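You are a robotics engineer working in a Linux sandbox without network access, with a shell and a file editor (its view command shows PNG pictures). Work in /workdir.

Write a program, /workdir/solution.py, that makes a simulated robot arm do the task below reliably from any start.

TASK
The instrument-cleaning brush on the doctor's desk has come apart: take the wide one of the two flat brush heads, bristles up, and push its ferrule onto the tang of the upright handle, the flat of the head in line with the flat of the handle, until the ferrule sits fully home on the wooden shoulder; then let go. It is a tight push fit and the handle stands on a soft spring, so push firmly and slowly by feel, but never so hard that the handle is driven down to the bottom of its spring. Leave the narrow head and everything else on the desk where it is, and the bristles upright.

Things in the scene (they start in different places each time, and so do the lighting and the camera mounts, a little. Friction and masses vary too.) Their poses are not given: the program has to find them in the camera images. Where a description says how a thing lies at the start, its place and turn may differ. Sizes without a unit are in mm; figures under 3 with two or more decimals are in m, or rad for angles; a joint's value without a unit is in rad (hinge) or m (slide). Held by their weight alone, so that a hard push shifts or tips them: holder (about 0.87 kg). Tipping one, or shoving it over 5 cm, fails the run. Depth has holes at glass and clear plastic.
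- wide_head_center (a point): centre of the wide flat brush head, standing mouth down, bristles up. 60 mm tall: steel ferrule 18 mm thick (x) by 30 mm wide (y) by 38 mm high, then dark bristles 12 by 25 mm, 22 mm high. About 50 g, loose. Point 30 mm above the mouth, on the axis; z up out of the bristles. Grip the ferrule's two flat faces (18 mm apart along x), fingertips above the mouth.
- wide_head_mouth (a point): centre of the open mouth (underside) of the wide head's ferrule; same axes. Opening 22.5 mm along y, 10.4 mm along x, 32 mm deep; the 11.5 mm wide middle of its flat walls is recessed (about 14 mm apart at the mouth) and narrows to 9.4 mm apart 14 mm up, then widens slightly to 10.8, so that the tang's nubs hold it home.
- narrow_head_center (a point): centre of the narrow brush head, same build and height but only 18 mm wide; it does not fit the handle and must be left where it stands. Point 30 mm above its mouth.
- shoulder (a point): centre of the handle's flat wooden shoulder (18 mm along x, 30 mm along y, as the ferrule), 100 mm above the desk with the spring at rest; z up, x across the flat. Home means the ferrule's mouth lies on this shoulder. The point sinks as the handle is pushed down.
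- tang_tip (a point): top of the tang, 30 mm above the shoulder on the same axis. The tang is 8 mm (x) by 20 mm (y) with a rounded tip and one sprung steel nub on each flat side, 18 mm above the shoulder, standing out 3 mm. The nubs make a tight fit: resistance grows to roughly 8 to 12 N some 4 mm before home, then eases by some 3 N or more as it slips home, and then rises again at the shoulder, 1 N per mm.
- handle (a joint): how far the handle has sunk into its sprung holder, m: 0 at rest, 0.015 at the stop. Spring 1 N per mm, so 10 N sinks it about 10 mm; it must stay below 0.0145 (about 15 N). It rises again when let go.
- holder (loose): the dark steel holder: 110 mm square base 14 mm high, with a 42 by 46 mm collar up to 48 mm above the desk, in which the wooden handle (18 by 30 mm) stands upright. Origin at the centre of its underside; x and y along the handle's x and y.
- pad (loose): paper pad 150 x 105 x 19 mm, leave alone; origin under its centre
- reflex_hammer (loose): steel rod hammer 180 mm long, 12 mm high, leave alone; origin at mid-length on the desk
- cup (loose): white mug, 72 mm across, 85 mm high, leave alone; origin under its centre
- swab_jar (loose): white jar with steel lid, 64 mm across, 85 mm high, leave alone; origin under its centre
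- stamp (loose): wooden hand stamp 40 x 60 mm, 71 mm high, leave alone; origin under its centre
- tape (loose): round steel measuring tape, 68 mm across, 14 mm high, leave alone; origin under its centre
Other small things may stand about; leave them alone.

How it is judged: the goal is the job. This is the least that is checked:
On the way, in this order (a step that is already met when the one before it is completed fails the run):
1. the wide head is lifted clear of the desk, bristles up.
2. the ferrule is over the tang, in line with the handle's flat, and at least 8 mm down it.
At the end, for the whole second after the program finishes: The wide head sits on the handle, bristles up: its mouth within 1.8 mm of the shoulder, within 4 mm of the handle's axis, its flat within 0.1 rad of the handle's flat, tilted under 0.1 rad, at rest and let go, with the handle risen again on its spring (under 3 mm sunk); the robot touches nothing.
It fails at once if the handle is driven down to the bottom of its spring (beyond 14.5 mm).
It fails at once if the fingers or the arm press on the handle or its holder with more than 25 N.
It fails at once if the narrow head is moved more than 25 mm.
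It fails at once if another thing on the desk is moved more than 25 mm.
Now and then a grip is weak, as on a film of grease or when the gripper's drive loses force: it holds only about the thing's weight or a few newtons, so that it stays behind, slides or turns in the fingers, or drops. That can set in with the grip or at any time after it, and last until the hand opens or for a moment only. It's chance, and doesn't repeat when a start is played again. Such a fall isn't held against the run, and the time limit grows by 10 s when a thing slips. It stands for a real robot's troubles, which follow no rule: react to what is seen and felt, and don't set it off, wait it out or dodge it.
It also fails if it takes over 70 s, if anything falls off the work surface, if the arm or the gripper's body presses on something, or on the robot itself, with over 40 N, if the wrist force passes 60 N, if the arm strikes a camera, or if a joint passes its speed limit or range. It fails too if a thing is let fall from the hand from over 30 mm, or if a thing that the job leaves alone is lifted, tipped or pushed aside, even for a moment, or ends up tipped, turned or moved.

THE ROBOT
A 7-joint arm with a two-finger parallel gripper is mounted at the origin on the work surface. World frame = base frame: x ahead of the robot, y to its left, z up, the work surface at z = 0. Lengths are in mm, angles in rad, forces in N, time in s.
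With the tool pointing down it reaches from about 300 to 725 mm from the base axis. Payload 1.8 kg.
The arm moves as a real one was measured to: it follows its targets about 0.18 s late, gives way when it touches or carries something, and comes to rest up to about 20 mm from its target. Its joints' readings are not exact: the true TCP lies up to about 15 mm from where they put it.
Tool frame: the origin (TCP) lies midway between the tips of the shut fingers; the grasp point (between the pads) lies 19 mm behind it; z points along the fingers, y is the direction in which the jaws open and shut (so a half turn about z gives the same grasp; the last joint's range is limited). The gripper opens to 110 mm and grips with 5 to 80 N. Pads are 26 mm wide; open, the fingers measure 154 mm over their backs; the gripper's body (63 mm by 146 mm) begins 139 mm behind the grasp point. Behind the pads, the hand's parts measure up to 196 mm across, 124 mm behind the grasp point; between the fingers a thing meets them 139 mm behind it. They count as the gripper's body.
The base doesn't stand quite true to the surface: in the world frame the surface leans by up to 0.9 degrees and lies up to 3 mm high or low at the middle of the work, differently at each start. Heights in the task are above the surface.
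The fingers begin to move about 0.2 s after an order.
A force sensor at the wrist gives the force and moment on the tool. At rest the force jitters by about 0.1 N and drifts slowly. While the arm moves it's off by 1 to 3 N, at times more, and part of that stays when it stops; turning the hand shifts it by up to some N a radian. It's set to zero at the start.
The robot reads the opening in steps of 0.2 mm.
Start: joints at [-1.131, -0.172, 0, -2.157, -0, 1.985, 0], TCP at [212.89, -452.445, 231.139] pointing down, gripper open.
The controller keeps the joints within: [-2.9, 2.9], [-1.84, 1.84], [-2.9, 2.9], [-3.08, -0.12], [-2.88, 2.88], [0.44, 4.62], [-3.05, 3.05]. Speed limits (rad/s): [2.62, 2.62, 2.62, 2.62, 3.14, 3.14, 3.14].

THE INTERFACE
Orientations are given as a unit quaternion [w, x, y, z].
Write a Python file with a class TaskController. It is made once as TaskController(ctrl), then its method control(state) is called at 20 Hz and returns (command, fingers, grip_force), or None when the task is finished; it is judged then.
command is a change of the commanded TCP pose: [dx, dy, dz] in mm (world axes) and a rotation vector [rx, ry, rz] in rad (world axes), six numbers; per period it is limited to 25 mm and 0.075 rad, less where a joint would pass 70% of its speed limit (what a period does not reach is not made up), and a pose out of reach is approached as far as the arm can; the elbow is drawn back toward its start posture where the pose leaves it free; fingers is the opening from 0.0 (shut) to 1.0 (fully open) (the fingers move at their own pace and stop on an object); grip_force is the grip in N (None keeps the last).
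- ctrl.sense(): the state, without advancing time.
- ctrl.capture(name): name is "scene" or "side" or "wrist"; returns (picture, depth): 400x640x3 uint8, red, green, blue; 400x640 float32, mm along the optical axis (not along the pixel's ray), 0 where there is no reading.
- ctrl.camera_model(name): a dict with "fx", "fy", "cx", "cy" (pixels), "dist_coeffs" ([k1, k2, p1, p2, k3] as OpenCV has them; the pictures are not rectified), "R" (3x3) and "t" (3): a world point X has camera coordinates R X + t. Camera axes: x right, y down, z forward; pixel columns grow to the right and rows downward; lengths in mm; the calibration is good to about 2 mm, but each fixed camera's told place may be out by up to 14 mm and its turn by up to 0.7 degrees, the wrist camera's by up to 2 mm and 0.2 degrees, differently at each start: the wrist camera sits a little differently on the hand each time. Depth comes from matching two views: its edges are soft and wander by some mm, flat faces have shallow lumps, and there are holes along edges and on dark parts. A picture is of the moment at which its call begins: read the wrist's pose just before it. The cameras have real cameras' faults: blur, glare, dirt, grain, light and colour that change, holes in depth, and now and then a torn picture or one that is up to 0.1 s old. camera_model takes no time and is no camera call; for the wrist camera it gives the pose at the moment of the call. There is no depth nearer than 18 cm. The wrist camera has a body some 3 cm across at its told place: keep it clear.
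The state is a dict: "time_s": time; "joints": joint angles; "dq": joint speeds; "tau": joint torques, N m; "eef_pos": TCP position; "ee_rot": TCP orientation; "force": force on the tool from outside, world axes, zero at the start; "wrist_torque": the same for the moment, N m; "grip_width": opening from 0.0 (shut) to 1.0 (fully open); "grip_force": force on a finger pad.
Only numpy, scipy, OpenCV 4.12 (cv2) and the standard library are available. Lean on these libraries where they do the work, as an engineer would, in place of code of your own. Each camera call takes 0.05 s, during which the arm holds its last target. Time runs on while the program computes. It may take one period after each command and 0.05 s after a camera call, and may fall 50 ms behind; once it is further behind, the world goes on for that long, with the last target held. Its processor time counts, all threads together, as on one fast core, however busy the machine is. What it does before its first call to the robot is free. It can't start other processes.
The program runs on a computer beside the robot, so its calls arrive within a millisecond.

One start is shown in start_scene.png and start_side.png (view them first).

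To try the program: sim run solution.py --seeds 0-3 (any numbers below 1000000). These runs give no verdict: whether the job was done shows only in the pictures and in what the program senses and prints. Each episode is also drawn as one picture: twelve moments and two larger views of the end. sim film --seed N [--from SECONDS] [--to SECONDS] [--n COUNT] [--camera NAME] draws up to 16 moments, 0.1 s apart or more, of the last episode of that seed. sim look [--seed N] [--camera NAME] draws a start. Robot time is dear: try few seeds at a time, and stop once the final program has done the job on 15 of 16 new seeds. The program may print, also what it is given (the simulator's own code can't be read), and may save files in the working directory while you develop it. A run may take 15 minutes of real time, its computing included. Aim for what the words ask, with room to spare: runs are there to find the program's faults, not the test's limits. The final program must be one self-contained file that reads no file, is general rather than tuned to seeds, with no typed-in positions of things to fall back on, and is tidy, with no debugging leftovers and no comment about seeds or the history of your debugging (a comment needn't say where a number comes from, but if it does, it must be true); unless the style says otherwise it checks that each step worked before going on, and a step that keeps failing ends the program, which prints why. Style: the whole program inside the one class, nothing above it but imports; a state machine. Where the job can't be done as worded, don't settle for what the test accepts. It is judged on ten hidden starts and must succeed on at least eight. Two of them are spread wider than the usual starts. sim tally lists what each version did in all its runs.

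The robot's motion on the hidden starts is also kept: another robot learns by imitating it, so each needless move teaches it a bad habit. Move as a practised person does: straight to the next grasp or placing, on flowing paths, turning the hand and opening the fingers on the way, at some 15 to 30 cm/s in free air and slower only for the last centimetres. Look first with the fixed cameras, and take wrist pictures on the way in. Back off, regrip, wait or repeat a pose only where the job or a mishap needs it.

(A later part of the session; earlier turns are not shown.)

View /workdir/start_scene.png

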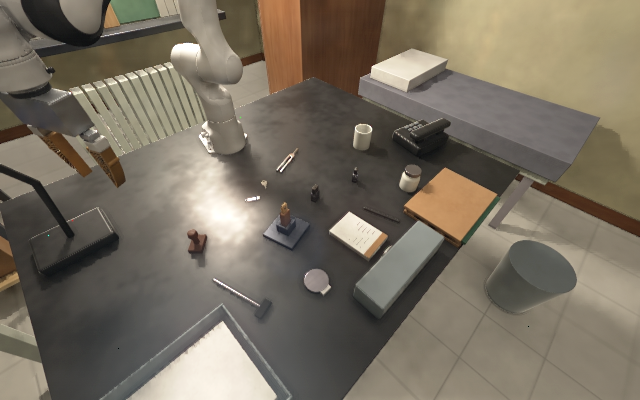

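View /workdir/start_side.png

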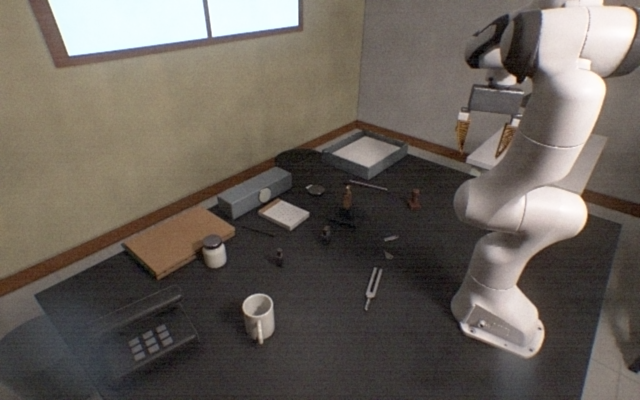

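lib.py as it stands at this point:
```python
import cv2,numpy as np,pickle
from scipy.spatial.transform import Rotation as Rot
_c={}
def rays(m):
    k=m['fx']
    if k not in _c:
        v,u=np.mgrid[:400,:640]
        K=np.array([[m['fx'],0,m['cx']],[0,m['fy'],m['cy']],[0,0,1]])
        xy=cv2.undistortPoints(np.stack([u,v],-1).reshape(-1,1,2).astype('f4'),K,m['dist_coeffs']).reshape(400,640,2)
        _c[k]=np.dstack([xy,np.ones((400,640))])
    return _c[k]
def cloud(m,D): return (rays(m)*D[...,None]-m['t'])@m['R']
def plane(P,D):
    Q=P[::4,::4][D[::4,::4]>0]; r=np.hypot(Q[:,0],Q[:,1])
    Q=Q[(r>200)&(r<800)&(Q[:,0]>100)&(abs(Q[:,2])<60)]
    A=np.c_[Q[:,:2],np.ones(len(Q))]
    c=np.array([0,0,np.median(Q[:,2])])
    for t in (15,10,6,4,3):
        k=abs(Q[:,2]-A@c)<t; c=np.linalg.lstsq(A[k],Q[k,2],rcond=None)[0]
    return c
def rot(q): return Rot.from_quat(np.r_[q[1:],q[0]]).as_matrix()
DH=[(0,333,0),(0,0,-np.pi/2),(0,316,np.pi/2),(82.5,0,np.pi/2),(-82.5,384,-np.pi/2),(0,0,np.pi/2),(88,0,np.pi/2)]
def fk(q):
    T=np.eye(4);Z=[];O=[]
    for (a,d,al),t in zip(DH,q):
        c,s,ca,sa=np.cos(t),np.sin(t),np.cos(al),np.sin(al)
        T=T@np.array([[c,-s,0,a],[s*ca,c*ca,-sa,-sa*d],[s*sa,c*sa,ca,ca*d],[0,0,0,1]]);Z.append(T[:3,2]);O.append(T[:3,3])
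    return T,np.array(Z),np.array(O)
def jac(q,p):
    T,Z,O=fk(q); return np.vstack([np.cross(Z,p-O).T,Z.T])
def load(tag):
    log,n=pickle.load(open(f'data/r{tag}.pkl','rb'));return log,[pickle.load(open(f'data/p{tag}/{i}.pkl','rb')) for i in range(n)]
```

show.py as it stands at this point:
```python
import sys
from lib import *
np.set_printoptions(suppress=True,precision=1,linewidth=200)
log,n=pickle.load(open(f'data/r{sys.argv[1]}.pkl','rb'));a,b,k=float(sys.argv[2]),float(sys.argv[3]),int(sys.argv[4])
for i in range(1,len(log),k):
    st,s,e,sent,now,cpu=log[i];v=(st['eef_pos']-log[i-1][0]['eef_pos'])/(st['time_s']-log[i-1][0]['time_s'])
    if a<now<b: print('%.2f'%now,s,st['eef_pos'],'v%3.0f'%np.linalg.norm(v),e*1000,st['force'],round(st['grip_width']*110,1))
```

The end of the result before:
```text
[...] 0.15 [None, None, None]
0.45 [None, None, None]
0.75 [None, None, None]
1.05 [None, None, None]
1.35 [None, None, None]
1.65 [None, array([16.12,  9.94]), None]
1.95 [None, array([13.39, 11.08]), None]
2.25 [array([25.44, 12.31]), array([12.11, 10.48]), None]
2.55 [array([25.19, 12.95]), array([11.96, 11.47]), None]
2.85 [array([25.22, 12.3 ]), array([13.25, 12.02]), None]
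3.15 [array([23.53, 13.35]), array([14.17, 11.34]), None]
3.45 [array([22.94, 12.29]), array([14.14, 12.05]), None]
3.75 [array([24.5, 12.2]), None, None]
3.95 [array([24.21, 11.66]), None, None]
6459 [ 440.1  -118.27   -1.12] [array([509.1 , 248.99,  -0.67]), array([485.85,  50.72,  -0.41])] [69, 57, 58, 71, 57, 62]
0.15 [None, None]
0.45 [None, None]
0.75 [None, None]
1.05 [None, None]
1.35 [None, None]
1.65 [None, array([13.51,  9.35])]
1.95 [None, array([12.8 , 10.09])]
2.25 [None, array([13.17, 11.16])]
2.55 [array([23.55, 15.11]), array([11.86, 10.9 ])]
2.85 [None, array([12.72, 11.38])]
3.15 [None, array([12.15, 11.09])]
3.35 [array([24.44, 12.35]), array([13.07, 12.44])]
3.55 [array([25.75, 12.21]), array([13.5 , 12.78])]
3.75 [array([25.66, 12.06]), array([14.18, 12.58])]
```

```bash
cd /workdir; cat > sm.py <<'E'
import sys,re
from lib import *
np.set_printoptions(suppress=True,precision=1,linewidth=200)
for tag in sys.argv[1:]:
    T=open(f'data/r{tag}.txt').read().split('\n');rows=[]
    for l in T:
        if ' push push ' in l: rows.append([float(x) for x in re.findall(r'-?\d+\.\d*',l)])
    if not rows: print(tag,'no push');continue
    r=np.array(rows);at=lambda z:r[np.argmin(abs(r[:,3]-z))];e=r[r[:,3]>124]
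    rel=[[float(x) for x in re.findall(r'-?\d+\.\d*',l)] for l in T if ' rel ' in l];rel=np.array(rel)
    print(tag,'at130',at(130)[1:3],'126',at(126)[1:3],'entryF',abs(e[:,4:7]).max(0) if len(e) else '','home',r[-1,1:4],'Fmax',r[:,6].max(),'Fend',r[-1,6],'gap',r[-1,7],'lat',np.hypot(r[:,4],r[:,5]).max().round(1),
      'relF',rel[:,6].max(),rel[rel[:,7]<16.5][-1,6],[l.split()[-1][:5] for l in T if 'proud' in l][-1:],[l.split('fit')[1] for l in T if 'align fit' in l][-1:],[l.split()[-1] for l in T if ' holder ' in l][-1:])
E
sim run dev.py --seeds 4-7 | tee o.txt; python3 sm.py $(grep -o "tag [0-9]*" o.txt | cut -d' ' -f2)
```

```text
seed 4: ran (13.6 s, 0.05 s of it while the program computed)
  peaks (forces smoothed over 0.04 s; joint_speed as a share of its limit): {'wrist_N': 9.99, 'joint_speed': 0.43}
  printed:
    reach@0.10 descend@3.20 grip@4.40 carry@4.80 align@6.55 push@7.85 release@10.40 withdraw@11.00 The wide head sits home on the handle.
    done@12.25 
    tag 1183 slowest 0.025
seed 5: ran (13.0 s, 0.1 s of it while the program computed)
  peaks (forces smoothed over 0.04 s; joint_speed as a share of its limit): {'wrist_N': 9.5, 'joint_speed': 0.49}
  printed:
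    reach@0.10 descend@3.05 grip@4.25 carry@4.65 align@5.95 push@7.30 release@9.80 withdraw@10.40 The wide head sits home on the handle.
    done@11.65 
    tag 5997 slowest 0.025
seed 6: ran (12.2 s, 0.05 s of it while the program computed)
  peaks (forces smoothed over 0.04 s; joint_speed as a share of its limit): {'wrist_N': 8.22, 'joint_speed': 0.52}
  printed:
    reach@0.10 descend@2.50 grip@3.65 carry@4.05 align@5.65 push@6.80 release@9.10 withdraw@9.65 The wide head sits home on the handle.
    done@10.90 
    tag 4640 slowest 0.024
seed 7: ran (13.9 s)
  peaks (forces smoothed over 0.04 s; joint_speed as a share of its limit): {'wrist_N': 10.35, 'joint_speed': 0.52}
  printed:
    reach@0.10 descend@3.10 grip@4.30 carry@4.70 align@6.60 push@8.10 release@10.75 withdraw@11.35 The wide head sits home on the handle.
    done@12.60 
    tag 1484 slowest 0.022
seed 4 drawn, picture: /workdir/pics/film_14_4.png
seed 5 drawn, picture: /workdir/pics/film_14_5.png
seed 6 drawn, picture: /workdir/pics/film_14_6.png
seed 7 drawn, picture: /workdir/pics/film_14_7.png
4 run
1183 at130 [-1.3  0.4] 126 [-0.6 -0.3] entryF [0.4 0.4 0.3] home [-1.   0.3 90.9] Fmax 10.5 Fend 9.5 gap 0.4 lat 1.3 relF 9.5 4.0 ['-0.40'] [' [ -2.87 -14.93   0.  ] 188 133 422'] ['1.081']
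5997 at130 [-0.5  0.6] 126 [-0.9 -0.1] entryF [0.4 0.5 0.4] home [-0.8  0.4 91.1] Fmax 10.0 Fend 8.7 gap -0.1 lat 1.2 relF 9.2 3.7 ['-0.77'] [' [ -1.91 -14.95   0.  ] 196 139 418'] ['1.31']
4640 at130 [-0.6 -0.6] 126 [-0.5 -0.2] entryF [0.5 0.3 0.4] home [-0.6 -0.4 92.7] Fmax 9.0 Fend 8.8 gap 1.2 lat 0.7 relF 8.8 3.9 ['0.283'] [' [ -3.5  -13.58  -0.  ] 190 146 436'] ['1.429']
1484 at130 [0.6 0.4] 126 [-0.1  0.1] entryF [0.4 0.4 0.6] home [-0.9  0.3 90.5] Fmax 11.3 Fend 9.1 gap -0.0 lat 1.5 relF 9.4 3.7 ['-0.95'] [' [ -3.86 -14.8   -0.02] 186 149 430'] ['1.241']
```

View /workdir/pics/film_14_7.png

```bash
cd /workdir; python3 show.py 1484 1.5 13 3; grep "push push\|rel " data/r1484.txt | tail -42; grep "head \|flat\|holder" data/r1484.txt | head -50
```

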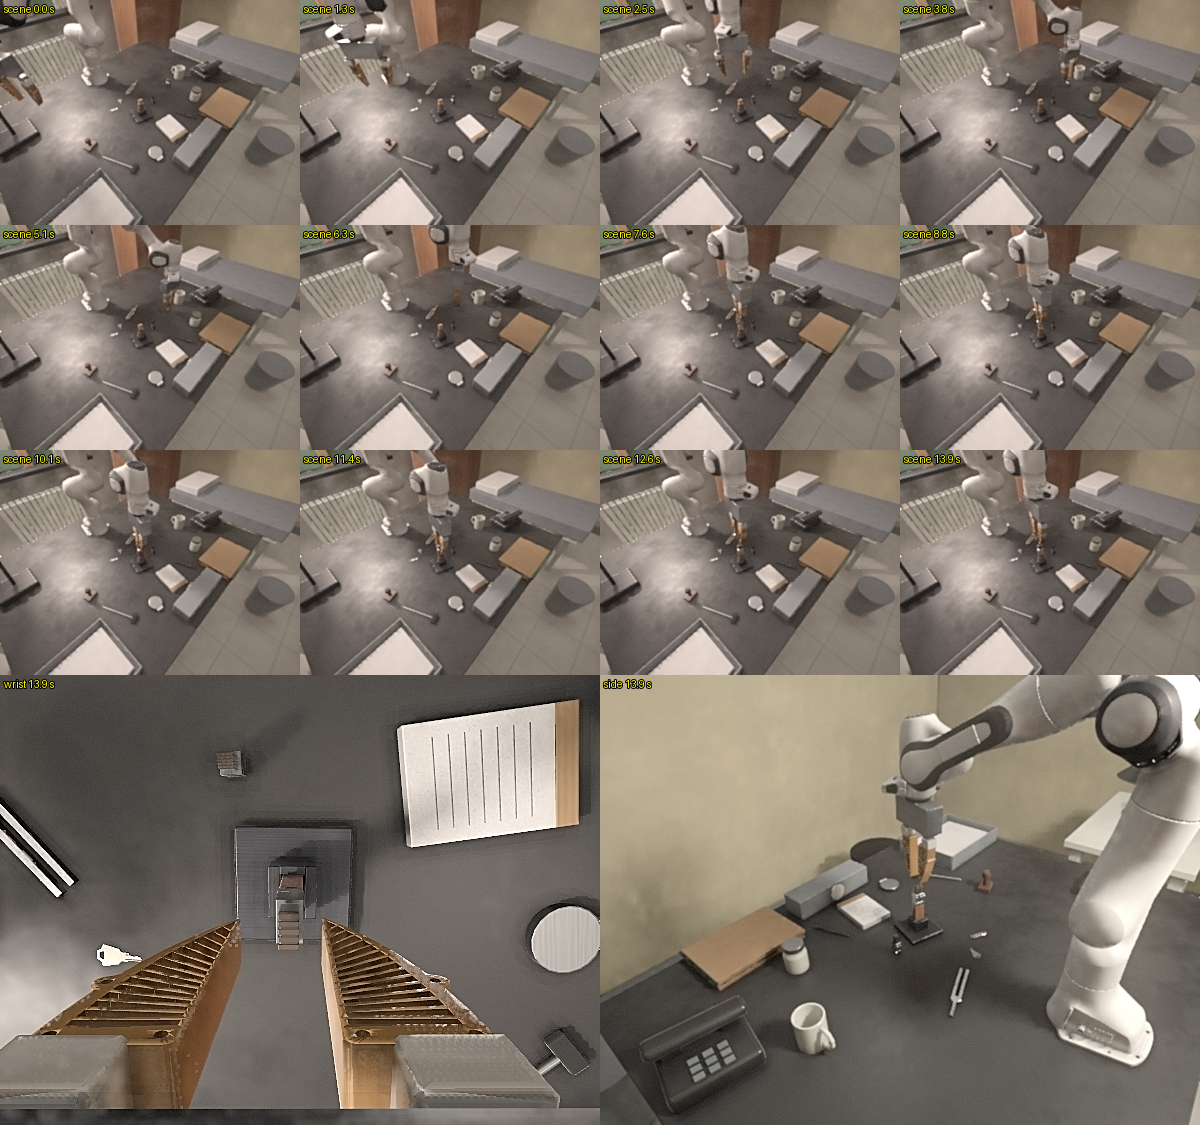

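```text
1.60 reach [ 296.6 -167.5  232.9] v248 [-0.1  1.1 -2.8  7.7  2.5 -1.8] [-0.8 -1.5  0. ] 110.0
1.80 reach [ 313.  -114.3  231.6] v275 [-1.3 -0.4 -2.5  5.   4.9 -2.4] [ 0.3 -1.6  1.3] 110.0
2.00 reach [322.8 -77.1 227.6] v267 [ 0.8  1.  -2.5  5.7  2.8 -1.6] [ 1.   1.  -1.1] 110.0
2.15 reach [336.4 -26.2 214.5] v247 [ 2.1  2.2 -2.2 12.3  8.4 -0.6] [ 0.2  0.2 -1.4] 110.0
2.35 reach [353.2  22.8 197.5] v289 [ 0.6  5.  -1.6 13.6 11.2 -1.2] [ 0.   0.9 -0.5] 110.0
2.50 reach [364.3  60.7 185.4] v270 [ 1.   5.9 -1.9 13.1  5.2 -0.3] [ 1.3  0.3 -0.8] 110.0
2.70 reach [381.7 115.  169.4] v303 [-1.1  3.4 -2.7  7.  11.2  0.2] [1.2 0.8 1.1] 110.0
2.90 reach [390.5 149.3 157. ] v225 [ 0.6  8.5 -3.1 24.5  4.6 -7.3] [-0.1  0.  -1. ] 101.0
3.05 reach [409.8 200.  141.1] v269 [-0.8  3.7 -3.5 11.3  7.9 -5.6] [ 0.3  1.  -0.3] 46.5
3.25 descend [429.1 240.7 124.9] v260 [-1.5  6.9 -2.5 21.3  8.6 -9.4] [-0.  -0.9 -1. ] 44.0
3.45 descend [442.  279.2 109.1] v173 [-0.4 -0.3 -1.  -0.4 -3.9 -0.6] [0.2 1.8 1.2] 44.0
3.65 descend [450.5 289.6  90.4] v116 [-3.5  1.5 -0.6  0.8  4.5 -0.5] [ 0.6  0.3 -0.3] 44.0
3.85 descend [446.2 294.4  67. ] v117 [ 2.5 -1.4  0.3  0.  -3.   2.9] [-1.   0.1  0.4] 44.0
4.05 descend [452.2 293.3  45.4] v113 [-1.2  2.4 -0.1  0.3  1.5 -4.1] [ 0.7  0.4 -0.5] 44.0
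4.25 descend [450.7 297.4  26.8] v 84 [ 1.7  0.7  3.6 -1.7 -5.9 -2.8] [-0.1 -0.2 -1.3] 44.0
4.40 grip [450.8 299.1  23.1] v 13 [ 1.7 -0.3  2.9 -2.5 -4.8 -1.7] [-0.3  0.1 -0.3] 44.0
4.55 grip [453.3 297.   24.1] v 22 [-1.3  2.1  1.1 -2.3 -2.   7.3] [ 0.1 -0.3  0.1] 34.8
4.70 carry [452.4 298.6  24.4] v 27 [-0.5  0.7  0.8 -1.1 -1.3  5.5] [-0.1 -0.  -0. ] 15.7
4.85 carry [451.5 299.8  24.7] v  3 [ 0.4 -0.6  0.8 -1.  -1.7  3.4] [-0.5  0.3 -0.6] 15.7
5.05 carry [453.6 299.5  30.7] v 58 [-1.6 -0.3  5.4 -4.1 -1.8  2.7] [-0.4  0.3 -2. ] 15.7
5.25 carry [454.1 300.8  64.5] v223 [ -1.3  -0.4   4.9  -0.6 -10.3   2.9] [ 0.7 -0.5 -0.9] 15.7
5.45 carry [458.2 303.1 106.2] v277 [-3.9 -2.6 -0.9 -2.9  0.1  2.2] [ 0.6  0.6 -0.8] 15.7
5.60 carry [459.2 289.8 154.6] v236 [-2.5 -3.6 -2.5 -4.5  1.5 -1.3] [-0.3  1.5 -1.5] 15.7
5.80 carry [463.8 252.1 184.2] v237 [-1.2 -4.  -6.4 -4.2  4.9  3.7] [-1.5 -0.4  1.2] 15.7
6.00 carry [469.7 206.  186.1] v251 [ 2.7 -9.4 -2.7 -2.3 -2.5 16.9] [-0.5 -0.7 -0.4] 15.7
6.20 carry [476.6 171.1 181.4] v233 [  2.9 -15.2   2.9  -8.8  -3.7  35.3] [-0.4  1.  -1.4] 15.7
6.35 carry [488.5 121.2 184. ] v253 [  0.1 -17.7   0.2 -11.5   4.3  53.6] [-0.2 -0.2  0.2] 15.7
6.55 carry [495.4  69.9 187. ] v247 [  1.  -19.9  -2.8  -6.2   9.4  61.1] [-0.8 -0.5 -0.5] 15.7
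6.75 align [499.1  21.5 186.1] v254 [  3.8 -17.3  -4.   -4.9   5.5  43. ] [-1.3 -1.6 -0.2] 15.7
6.95 align [503.9 -23.1 178.6] v212 [ 1.5  2.7 -2.3 -2.6  4.1  5.6] [-0.9 -2.  -0.2] 15.7
7.15 align [502.9 -26.  166.8] v 71 [ 1.6  0.2  3.  -0.9 -8.8 -1.2] [-0.8 -0.8 -0.9] 15.7
7.35 align [504.4 -23.2 163.9] v 31 [-1.5 -3.9  0.7  0.3  0.9 -8.8] [ 0.3  1.  -0.7] 15.7
7.55 align [500.8 -27.5 159.9] v 33 [ 1.3 -0.5  0.7 -0.6 -3.2 -0.8] [-0.7 -0.1 -0.6] 15.7
7.75 align [501.8 -27.4 158.2] v 17 [ 0.3 -0.7 -0.4 -1.6  0.9  0.1] [-0.1  0.  -0.7] 15.7
7.95 align [501.8 -27.5 156.1] v 13 [ 0.5 -0.7 -0.7 -1.6 -1.2  2.1] [-0.7  0.1 -0.4] 15.7
8.15 push [502.4 -27.4 152.7] v 20 [ 0.  -0.7 -0.1 -1.5  0.6  1.7] [-0.8  0.1 -0.6] 15.7
8.35 push [501.7 -27.5 149.8] v 11 [ 0.7 -0.7 -0.  -1.1 -1.7  1.7] [-0.1 -0.2 -1. ] 15.7
8.50 push [502.6 -27.9 148.3] v 15 [-0.2 -0.2 -0.6 -0.7  0.6  2.2] [-0.3 -0.  -0.4] 15.7
8.70 push [501.8 -28.3 144.6] v 19 [ 0.   0.   0.3 -0.2 -1.1  1.7] [-0.4 -0.1 -0.9] 15.7
8.85 push [502.6 -28.4 142.8] v 13 [ 0.   0.  -0.4  0.3  0.2  1.6] [-0.1  0.2 -0.4] 15.7
9.05 push [502.3 -28.3 139.1] v 19 [ 0.   0.  -0.3  0.6  1.3  0.2] [-0.3  0.5 -0.5] 15.7
9.20 push [502.5 -28.4 136.6] v 15 [ 0.   0.  -0.5  1.1  0.1  0.1] [-0.5  0.9  0.5] 15.7
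9.40 push [502.5 -28.3 133.8] v 15 [ 0.   0.  -1.4  1.4  1.3 -0.3] [-0.9  1.   1.9] 15.7
9.55 push [502.5 -28.2 131.4] v 18 [ 0.   0.  -1.6  1.5  1.3 -0.5] [-0.7  1.3  3.7] 15.7
9.75 push [502.5 -28.1 126.9] v 23 [ 0.   0.  -0.7  1.5  0.4 -0.5] [-0.9  1.   5.1] 15.7
9.90 push [502.5 -28.  124.3] v 16 [ 0.   0.  -0.8  1.5  0.1 -0.6] [-0.8  0.8  6.6] 15.7
10.10 push [502.5 -27.9 120.4] v 21 [ 0.   0.  -0.3  1.4  0.3 -0.6] [-1.2  0.9  8.2] 15.7
10.25 push [502.6 -27.8 118.2] v 10 [ 0.   0.  -0.1  1.4 -0.4 -0.6] [-1.3  1.1  9.5] 15.7
10.40 push [502.5 -27.7 116.5] v 15 [ 0.   0.   0.1  1.3 -0.4 -0.5] [-1.4  0.3 10.9] 15.7
10.55 push [502.3 -27.6 113.7] v 24 [ 0.   0.   0.   1.3 -0.7 -0.7] [0.1 0.5 7.1] 15.7
10.75 release [502.4 -27.7 111.7] v  1 [ 0.   0.   0.8  0.4 -1.9  0.8] [-1.2  0.5  8.7] 15.7
10.90 release [502.4 -27.7 111.7] v  1 [ 0.   0.   1.   0.5 -1.7  0.7] [-1.   0.3  9. ] 15.7
11.05 release [502.5 -27.7 112.5] v  9 [ 0.   0.   2.3  0.5 -0.9  0.7] [-1.3  0.5  7.3] 15.7
11.20 release [502.5 -27.8 115.3] v 21 [ 0.   0.   2.9  0.6 -1.7  0.4] [-1.4  0.3  4.7] 15.7
11.35 withdraw [502.4 -27.9 117.2] v  6 [ 0.1  0.2  2.2  0.7 -1.3  0.7] [-0.6 -0.4  0.5] 24.6
11.50 withdraw [502.5 -28.5 117.4] v  7 [ 0.   0.7  2.2  0.8 -0.9  0.3] [-0.4 -0.1 -0.7] 43.1
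11.65 withdraw [504.2 -28.6 123.3] v 57 [-1.9  0.6  1.2 -1.1  3.  -1. ] [-0.2  0.5 -0.8] 44.0
11.80 withdraw [503.3 -29.5 137. ] v111 [-1.8  1.1  1.4 -2.3 -0.5 -1.3] [-0.7 -0.8 -1.3] 44.0
11.95 withdraw [502.5 -29.7 159.1] v162 [-2.1  0.8 -0.  -2.9  1.6 -0.4] [ 0.3  0.4 -0.3] 44.0
12.10 withdraw [501.2 -30.4 182.7] v144 [-1.8  0.9 -4.6 -2.3  5.6 -0.4] [-0.5  0.   0.6] 44.0
12.30 withdraw [500.1 -30.5 195.1] v 49 [-0.8  0.4 -5.4  0.4  7.6 -0.4] [-0.5 -0.1  1.4] 44.0
12.60 done [497.8 -29.5 191.9] v 20 [ 0.8 -0.5 -1.2  0.8 -0.6 -2.2] [-0.4  0.  -0.5] 44.0
9.15 push push [ -0.7   0.  115.7] [0.3 0.5 0.6] 15.8 15.678733031674208
9.20 push push [ -0.6   0.  115. ] [0.  0.7 0.9] 15.8 15.678733031674208
9.25 push push [ -0.6   0.1 114.4] [-0.1  0.5  1.1] 15.4 15.678733031674208
9.35 push push [ -1.   -0.  113.1] [-0.2  0.9  2.1] 14.7 15.678733031674208
9.40 push push [ -0.9   0.  112.3] [-0.4  0.9  2.4] 14.6 15.678733031674208
9.45 push push [ -0.9   0.  111.6] [-0.7  0.8  2.8] 14.2 15.678733031674208
9.50 push push [ -0.9   0.1 110.8] [-0.5  0.7  3.5] 13.9 15.678733031674208
9.55 push push [ -0.8   0.1 109.9] [-0.2  1.2  4.1] 13.7 15.678733031674208
9.60 push push [ -0.8   0.1 108.9] [-0.5  1.4  4.5] 13.2 15.678733031674208
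9.70 push push [ -0.8   0.2 106.6] [-0.4  1.   5.7] 11.8 15.678733031674208
9.75 push push [ -0.7   0.2 105.5] [-0.4  0.9  5.6] 11.1 15.678733031674208
9.80 push push [ -0.7   0.2 104.5] [-0.6  0.7  6. ] 10.3 15.678733031674208
9.85 push push [ -0.6   0.3 103.6] [-0.3  1.   6.8] 10.1 15.678733031674208
9.90 push push [ -0.6   0.3 102.8] [-0.2  0.7  7.1] 9.8 15.678733031674208
9.95 push push [ -0.6   0.3 102. ] [-0.5  0.6  8.2] 9.6 15.678733031674208
10.05 push push [ -0.8   0.3 100.1] [-0.5  0.8  8.6] 8.5 15.678733031674208
10.10 push push [-0.8  0.4 99.1] [-0.6  0.8  8.7] 7.7 15.678733031674208
10.15 push push [-0.8  0.3 98.1] [-0.9  0.5  9.4] 7.1 15.678733031674208
10.20 push push [-0.8  0.4 97.4] [-1.   0.7  9.8] 7.0 15.678733031674208
10.25 push push [-0.7  0.4 96.9] [-0.7  1.  10. ] 6.8 15.678733031674208
10.30 push push [-0.7  0.4 96.5] [-0.7  0.9 10.7] 6.8 15.678733031674208
10.35 push push [-0.7  0.5 95.9] [-0.6  1.   9.8] 6.2 15.678733031674208
10.40 push push [-0.7  0.5 95.1] [-0.9  0.2 11.3] 5.8 15.678733031674208
10.45 push push [-0.6  0.5 94.4] [-0.2  0.6 10.5] 5.3 15.678733031674208
10.50 push push [-0.6  0.6 93.5] [0.3 0.5 8.4] 3.0 15.678733031674208
10.55 push push [-0.6  0.8 92.3] [0.6 0.4 7.6] 0.3 15.678733031674208
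10.65 push push [-0.9  0.3 90.5] [-0.3  0.7  9.2] -1.1 15.678733031674208
10.70 push push [-0.9  0.3 90.5] [-0.9  0.7  9.8] 0.0 15.678733031674208
10.75 push push [-0.9  0.3 90.5] [-0.6  0.3  9.1] -0.0 15.678733031674208
10.75 release rel [502.4 -27.7 111.7] [-0.6  0.3  9.1] 15.678733031674208
10.80 release rel [502.4 -27.6 111.7] [-0.7 -0.2  9.2] 15.678733031674208
10.85 release rel [502.4 -27.7 111.6] [-0.2  0.4  9.1] 15.678733031674208
10.90 release rel [502.4 -27.7 111.7] [-0.5  0.2  9.4] 15.678733031674208
10.95 release rel [502.5 -27.6 111.8] [-0.6  0.   8.9] 15.678733031674208
11.00 release rel [502.5 -27.7 112. ] [-0.8  0.4  8.4] 15.678733031674208
11.05 release rel [502.5 -27.7 112.5] [-0.8  0.4  7.7] 15.678733031674208
11.10 release rel [502.5 -27.7 113.3] [-0.7  0.3  6.5] 15.678733031674208
11.15 release rel [502.5 -27.7 114.3] [-0.7  0.1  5.7] 15.678733031674208
11.20 release rel [502.5 -27.8 115.3] [-0.9  0.1  5.2] 15.678733031674208
11.25 release rel [502.5 -27.8 116.2] [-0.9  0.1  4.4] 15.678733031674208
11.30 release rel [502.5 -27.8 116.9] [-0.9  0.1  3.7] 15.678733031674208
11.35 release rel [502.4 -27.9 117.2] [-0.1 -0.5  1. ] 24.638009049773757
1.40 reach flat 11 475
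1.40 reach holder 290 [492.1 -35.9   0.7] [-0.0014  0.0111  0.9999] 1.237
1.70 reach holder 290 [494.3 -36.6   3.4] [-0.0054  0.0112  0.9999] 1.248
1.70 reach head 290 [479.8  80.7   2. ] [-0.0054  0.0112  0.9999] 1.166
2.00 reach holder 287 [497.6 -35.2   6. ] [-0.0095  0.0108  0.9999] 1.25
2.00 reach head 287 [482.5  82.2   4.6] [-0.0095  0.0108  0.9999] 1.166
2.30 reach holder 288 [500.4 -32.9   8.4] [-0.0142  0.0095  0.9999] 1.243
2.30 reach head 288 [485.2  84.8   7. ] [-0.0142  0.0095  0.9999] 1.083
2.60 reach holder 303 [504.5 -29.   10.2] [-0.0187  0.007   0.9998] 1.257
2.60 reach head 303 [446.8 288.8   6.9] [-0.0187  0.007   0.9998] -3.119
2.90 reach holder 278 [507.9 -27.2  11.2] [-0.0227  0.004   0.9997] 1.255
2.90 reach head 278 [449.2 291.8   8.6] [-0.0227  0.004   0.9997] -3.198
3.20 descend head 260 [451.2 294.4   9.5] [-0.0257  0.0003  0.9997] -3.1
3.60 descend head 117 [453.6 297.7   9.5] [-0.0282 -0.0028  0.9996] -3.159
3.80 descend head 116 [453.  298.9   9.4] [-0.0283 -0.0043  0.9996] -3.13
4.00 descend head 113 [452.3 299.3   9.2] [-0.028  -0.0053  0.9996] -3.133
4.20 descend head 85 [452.4 300.    9.1] [-0.0278 -0.0061  0.9996] -3.122
5.70 carry holder 253 [511.3 -26.   11.5] [-0.0292 -0.0004  0.9996] 1.243
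5.95 carry holder 255 [510.  -27.3  11.5] [-0.0279  0.0023  0.9996] 1.249
6.20 carry holder 260 [508.7 -28.8  10.8] [-0.0267  0.0043  0.9996] 1.253
6.45 carry holder 269 [507.1 -30.5   9.8] [-0.0249  0.0067  0.9997] 1.253
6.70 align holder 256 [504.8 -32.1   8.7] [-0.0233  0.0089  0.9997] 1.241
6.90 align holder 219 [503.1 -33.4   7.5] [-0.0216  0.0103  0.9997] 1.24
7.10 align holder 76 [503.1 -33.8   6.9] [-0.0207  0.011   0.9997] 1.256
7.30 align holder 35 [503.2 -33.5   7.1] [-0.0213  0.0105  0.9997] 1.253
7.50 align holder 34 [503.2 -33.4   6.9] [-0.0209  0.0104  0.9997] 1.26
7.70 align holder 18 [503.  -33.2   6.9] [-0.0209  0.0104  0.9997] 1.257
7.90 align holder 13 [502.9 -33.4   6.9] [-0.021   0.0105  0.9997] 1.253
8.10 align holder 20 [503.2 -33.    6.9] [-0.0211  0.0102  0.9997] 1.258
8.30 push holder 10 [503.  -32.8   6.9] [-0.021   0.0101  0.9997] 1.257
8.65 push holder 20 [502.8 -32.8   6.8] [-0.0209  0.0103  0.9997] 1.258
9.00 push holder 19 [502.9 -32.4   6.8] [-0.0208  0.01    0.9997] 1.257
9.35 push holder 14 [503.  -32.5   6.7] [-0.0209  0.0099  0.9997] 1.258
9.70 push holder 24 [502.9 -32.    6.6] [-0.0205  0.0095  0.9997] 1.26
10.05 push holder 20 [502.5 -31.6   6.5] [-0.0204  0.0093  0.9997] 1.255
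10.65 push holder 6 [502.5 -31.4   6.5] [-0.0201  0.0092  0.9998] 1.256
12.30 withdraw holder 9 [502.7 -34.6   6.9] [-0.02    0.0118  0.9997] 1.247
12.40 withdraw holder 18 [502.5 -34.7   7. ] [-0.0205  0.012   0.9997] 1.243
12.50 withdraw holder 21 [502.5 -34.7   7. ] [-0.0206  0.0118  0.9997] 1.242
12.60 withdraw holder 6 [502.8 -34.6   7.1] [-0.0204  0.0119  0.9997] 1.241
```

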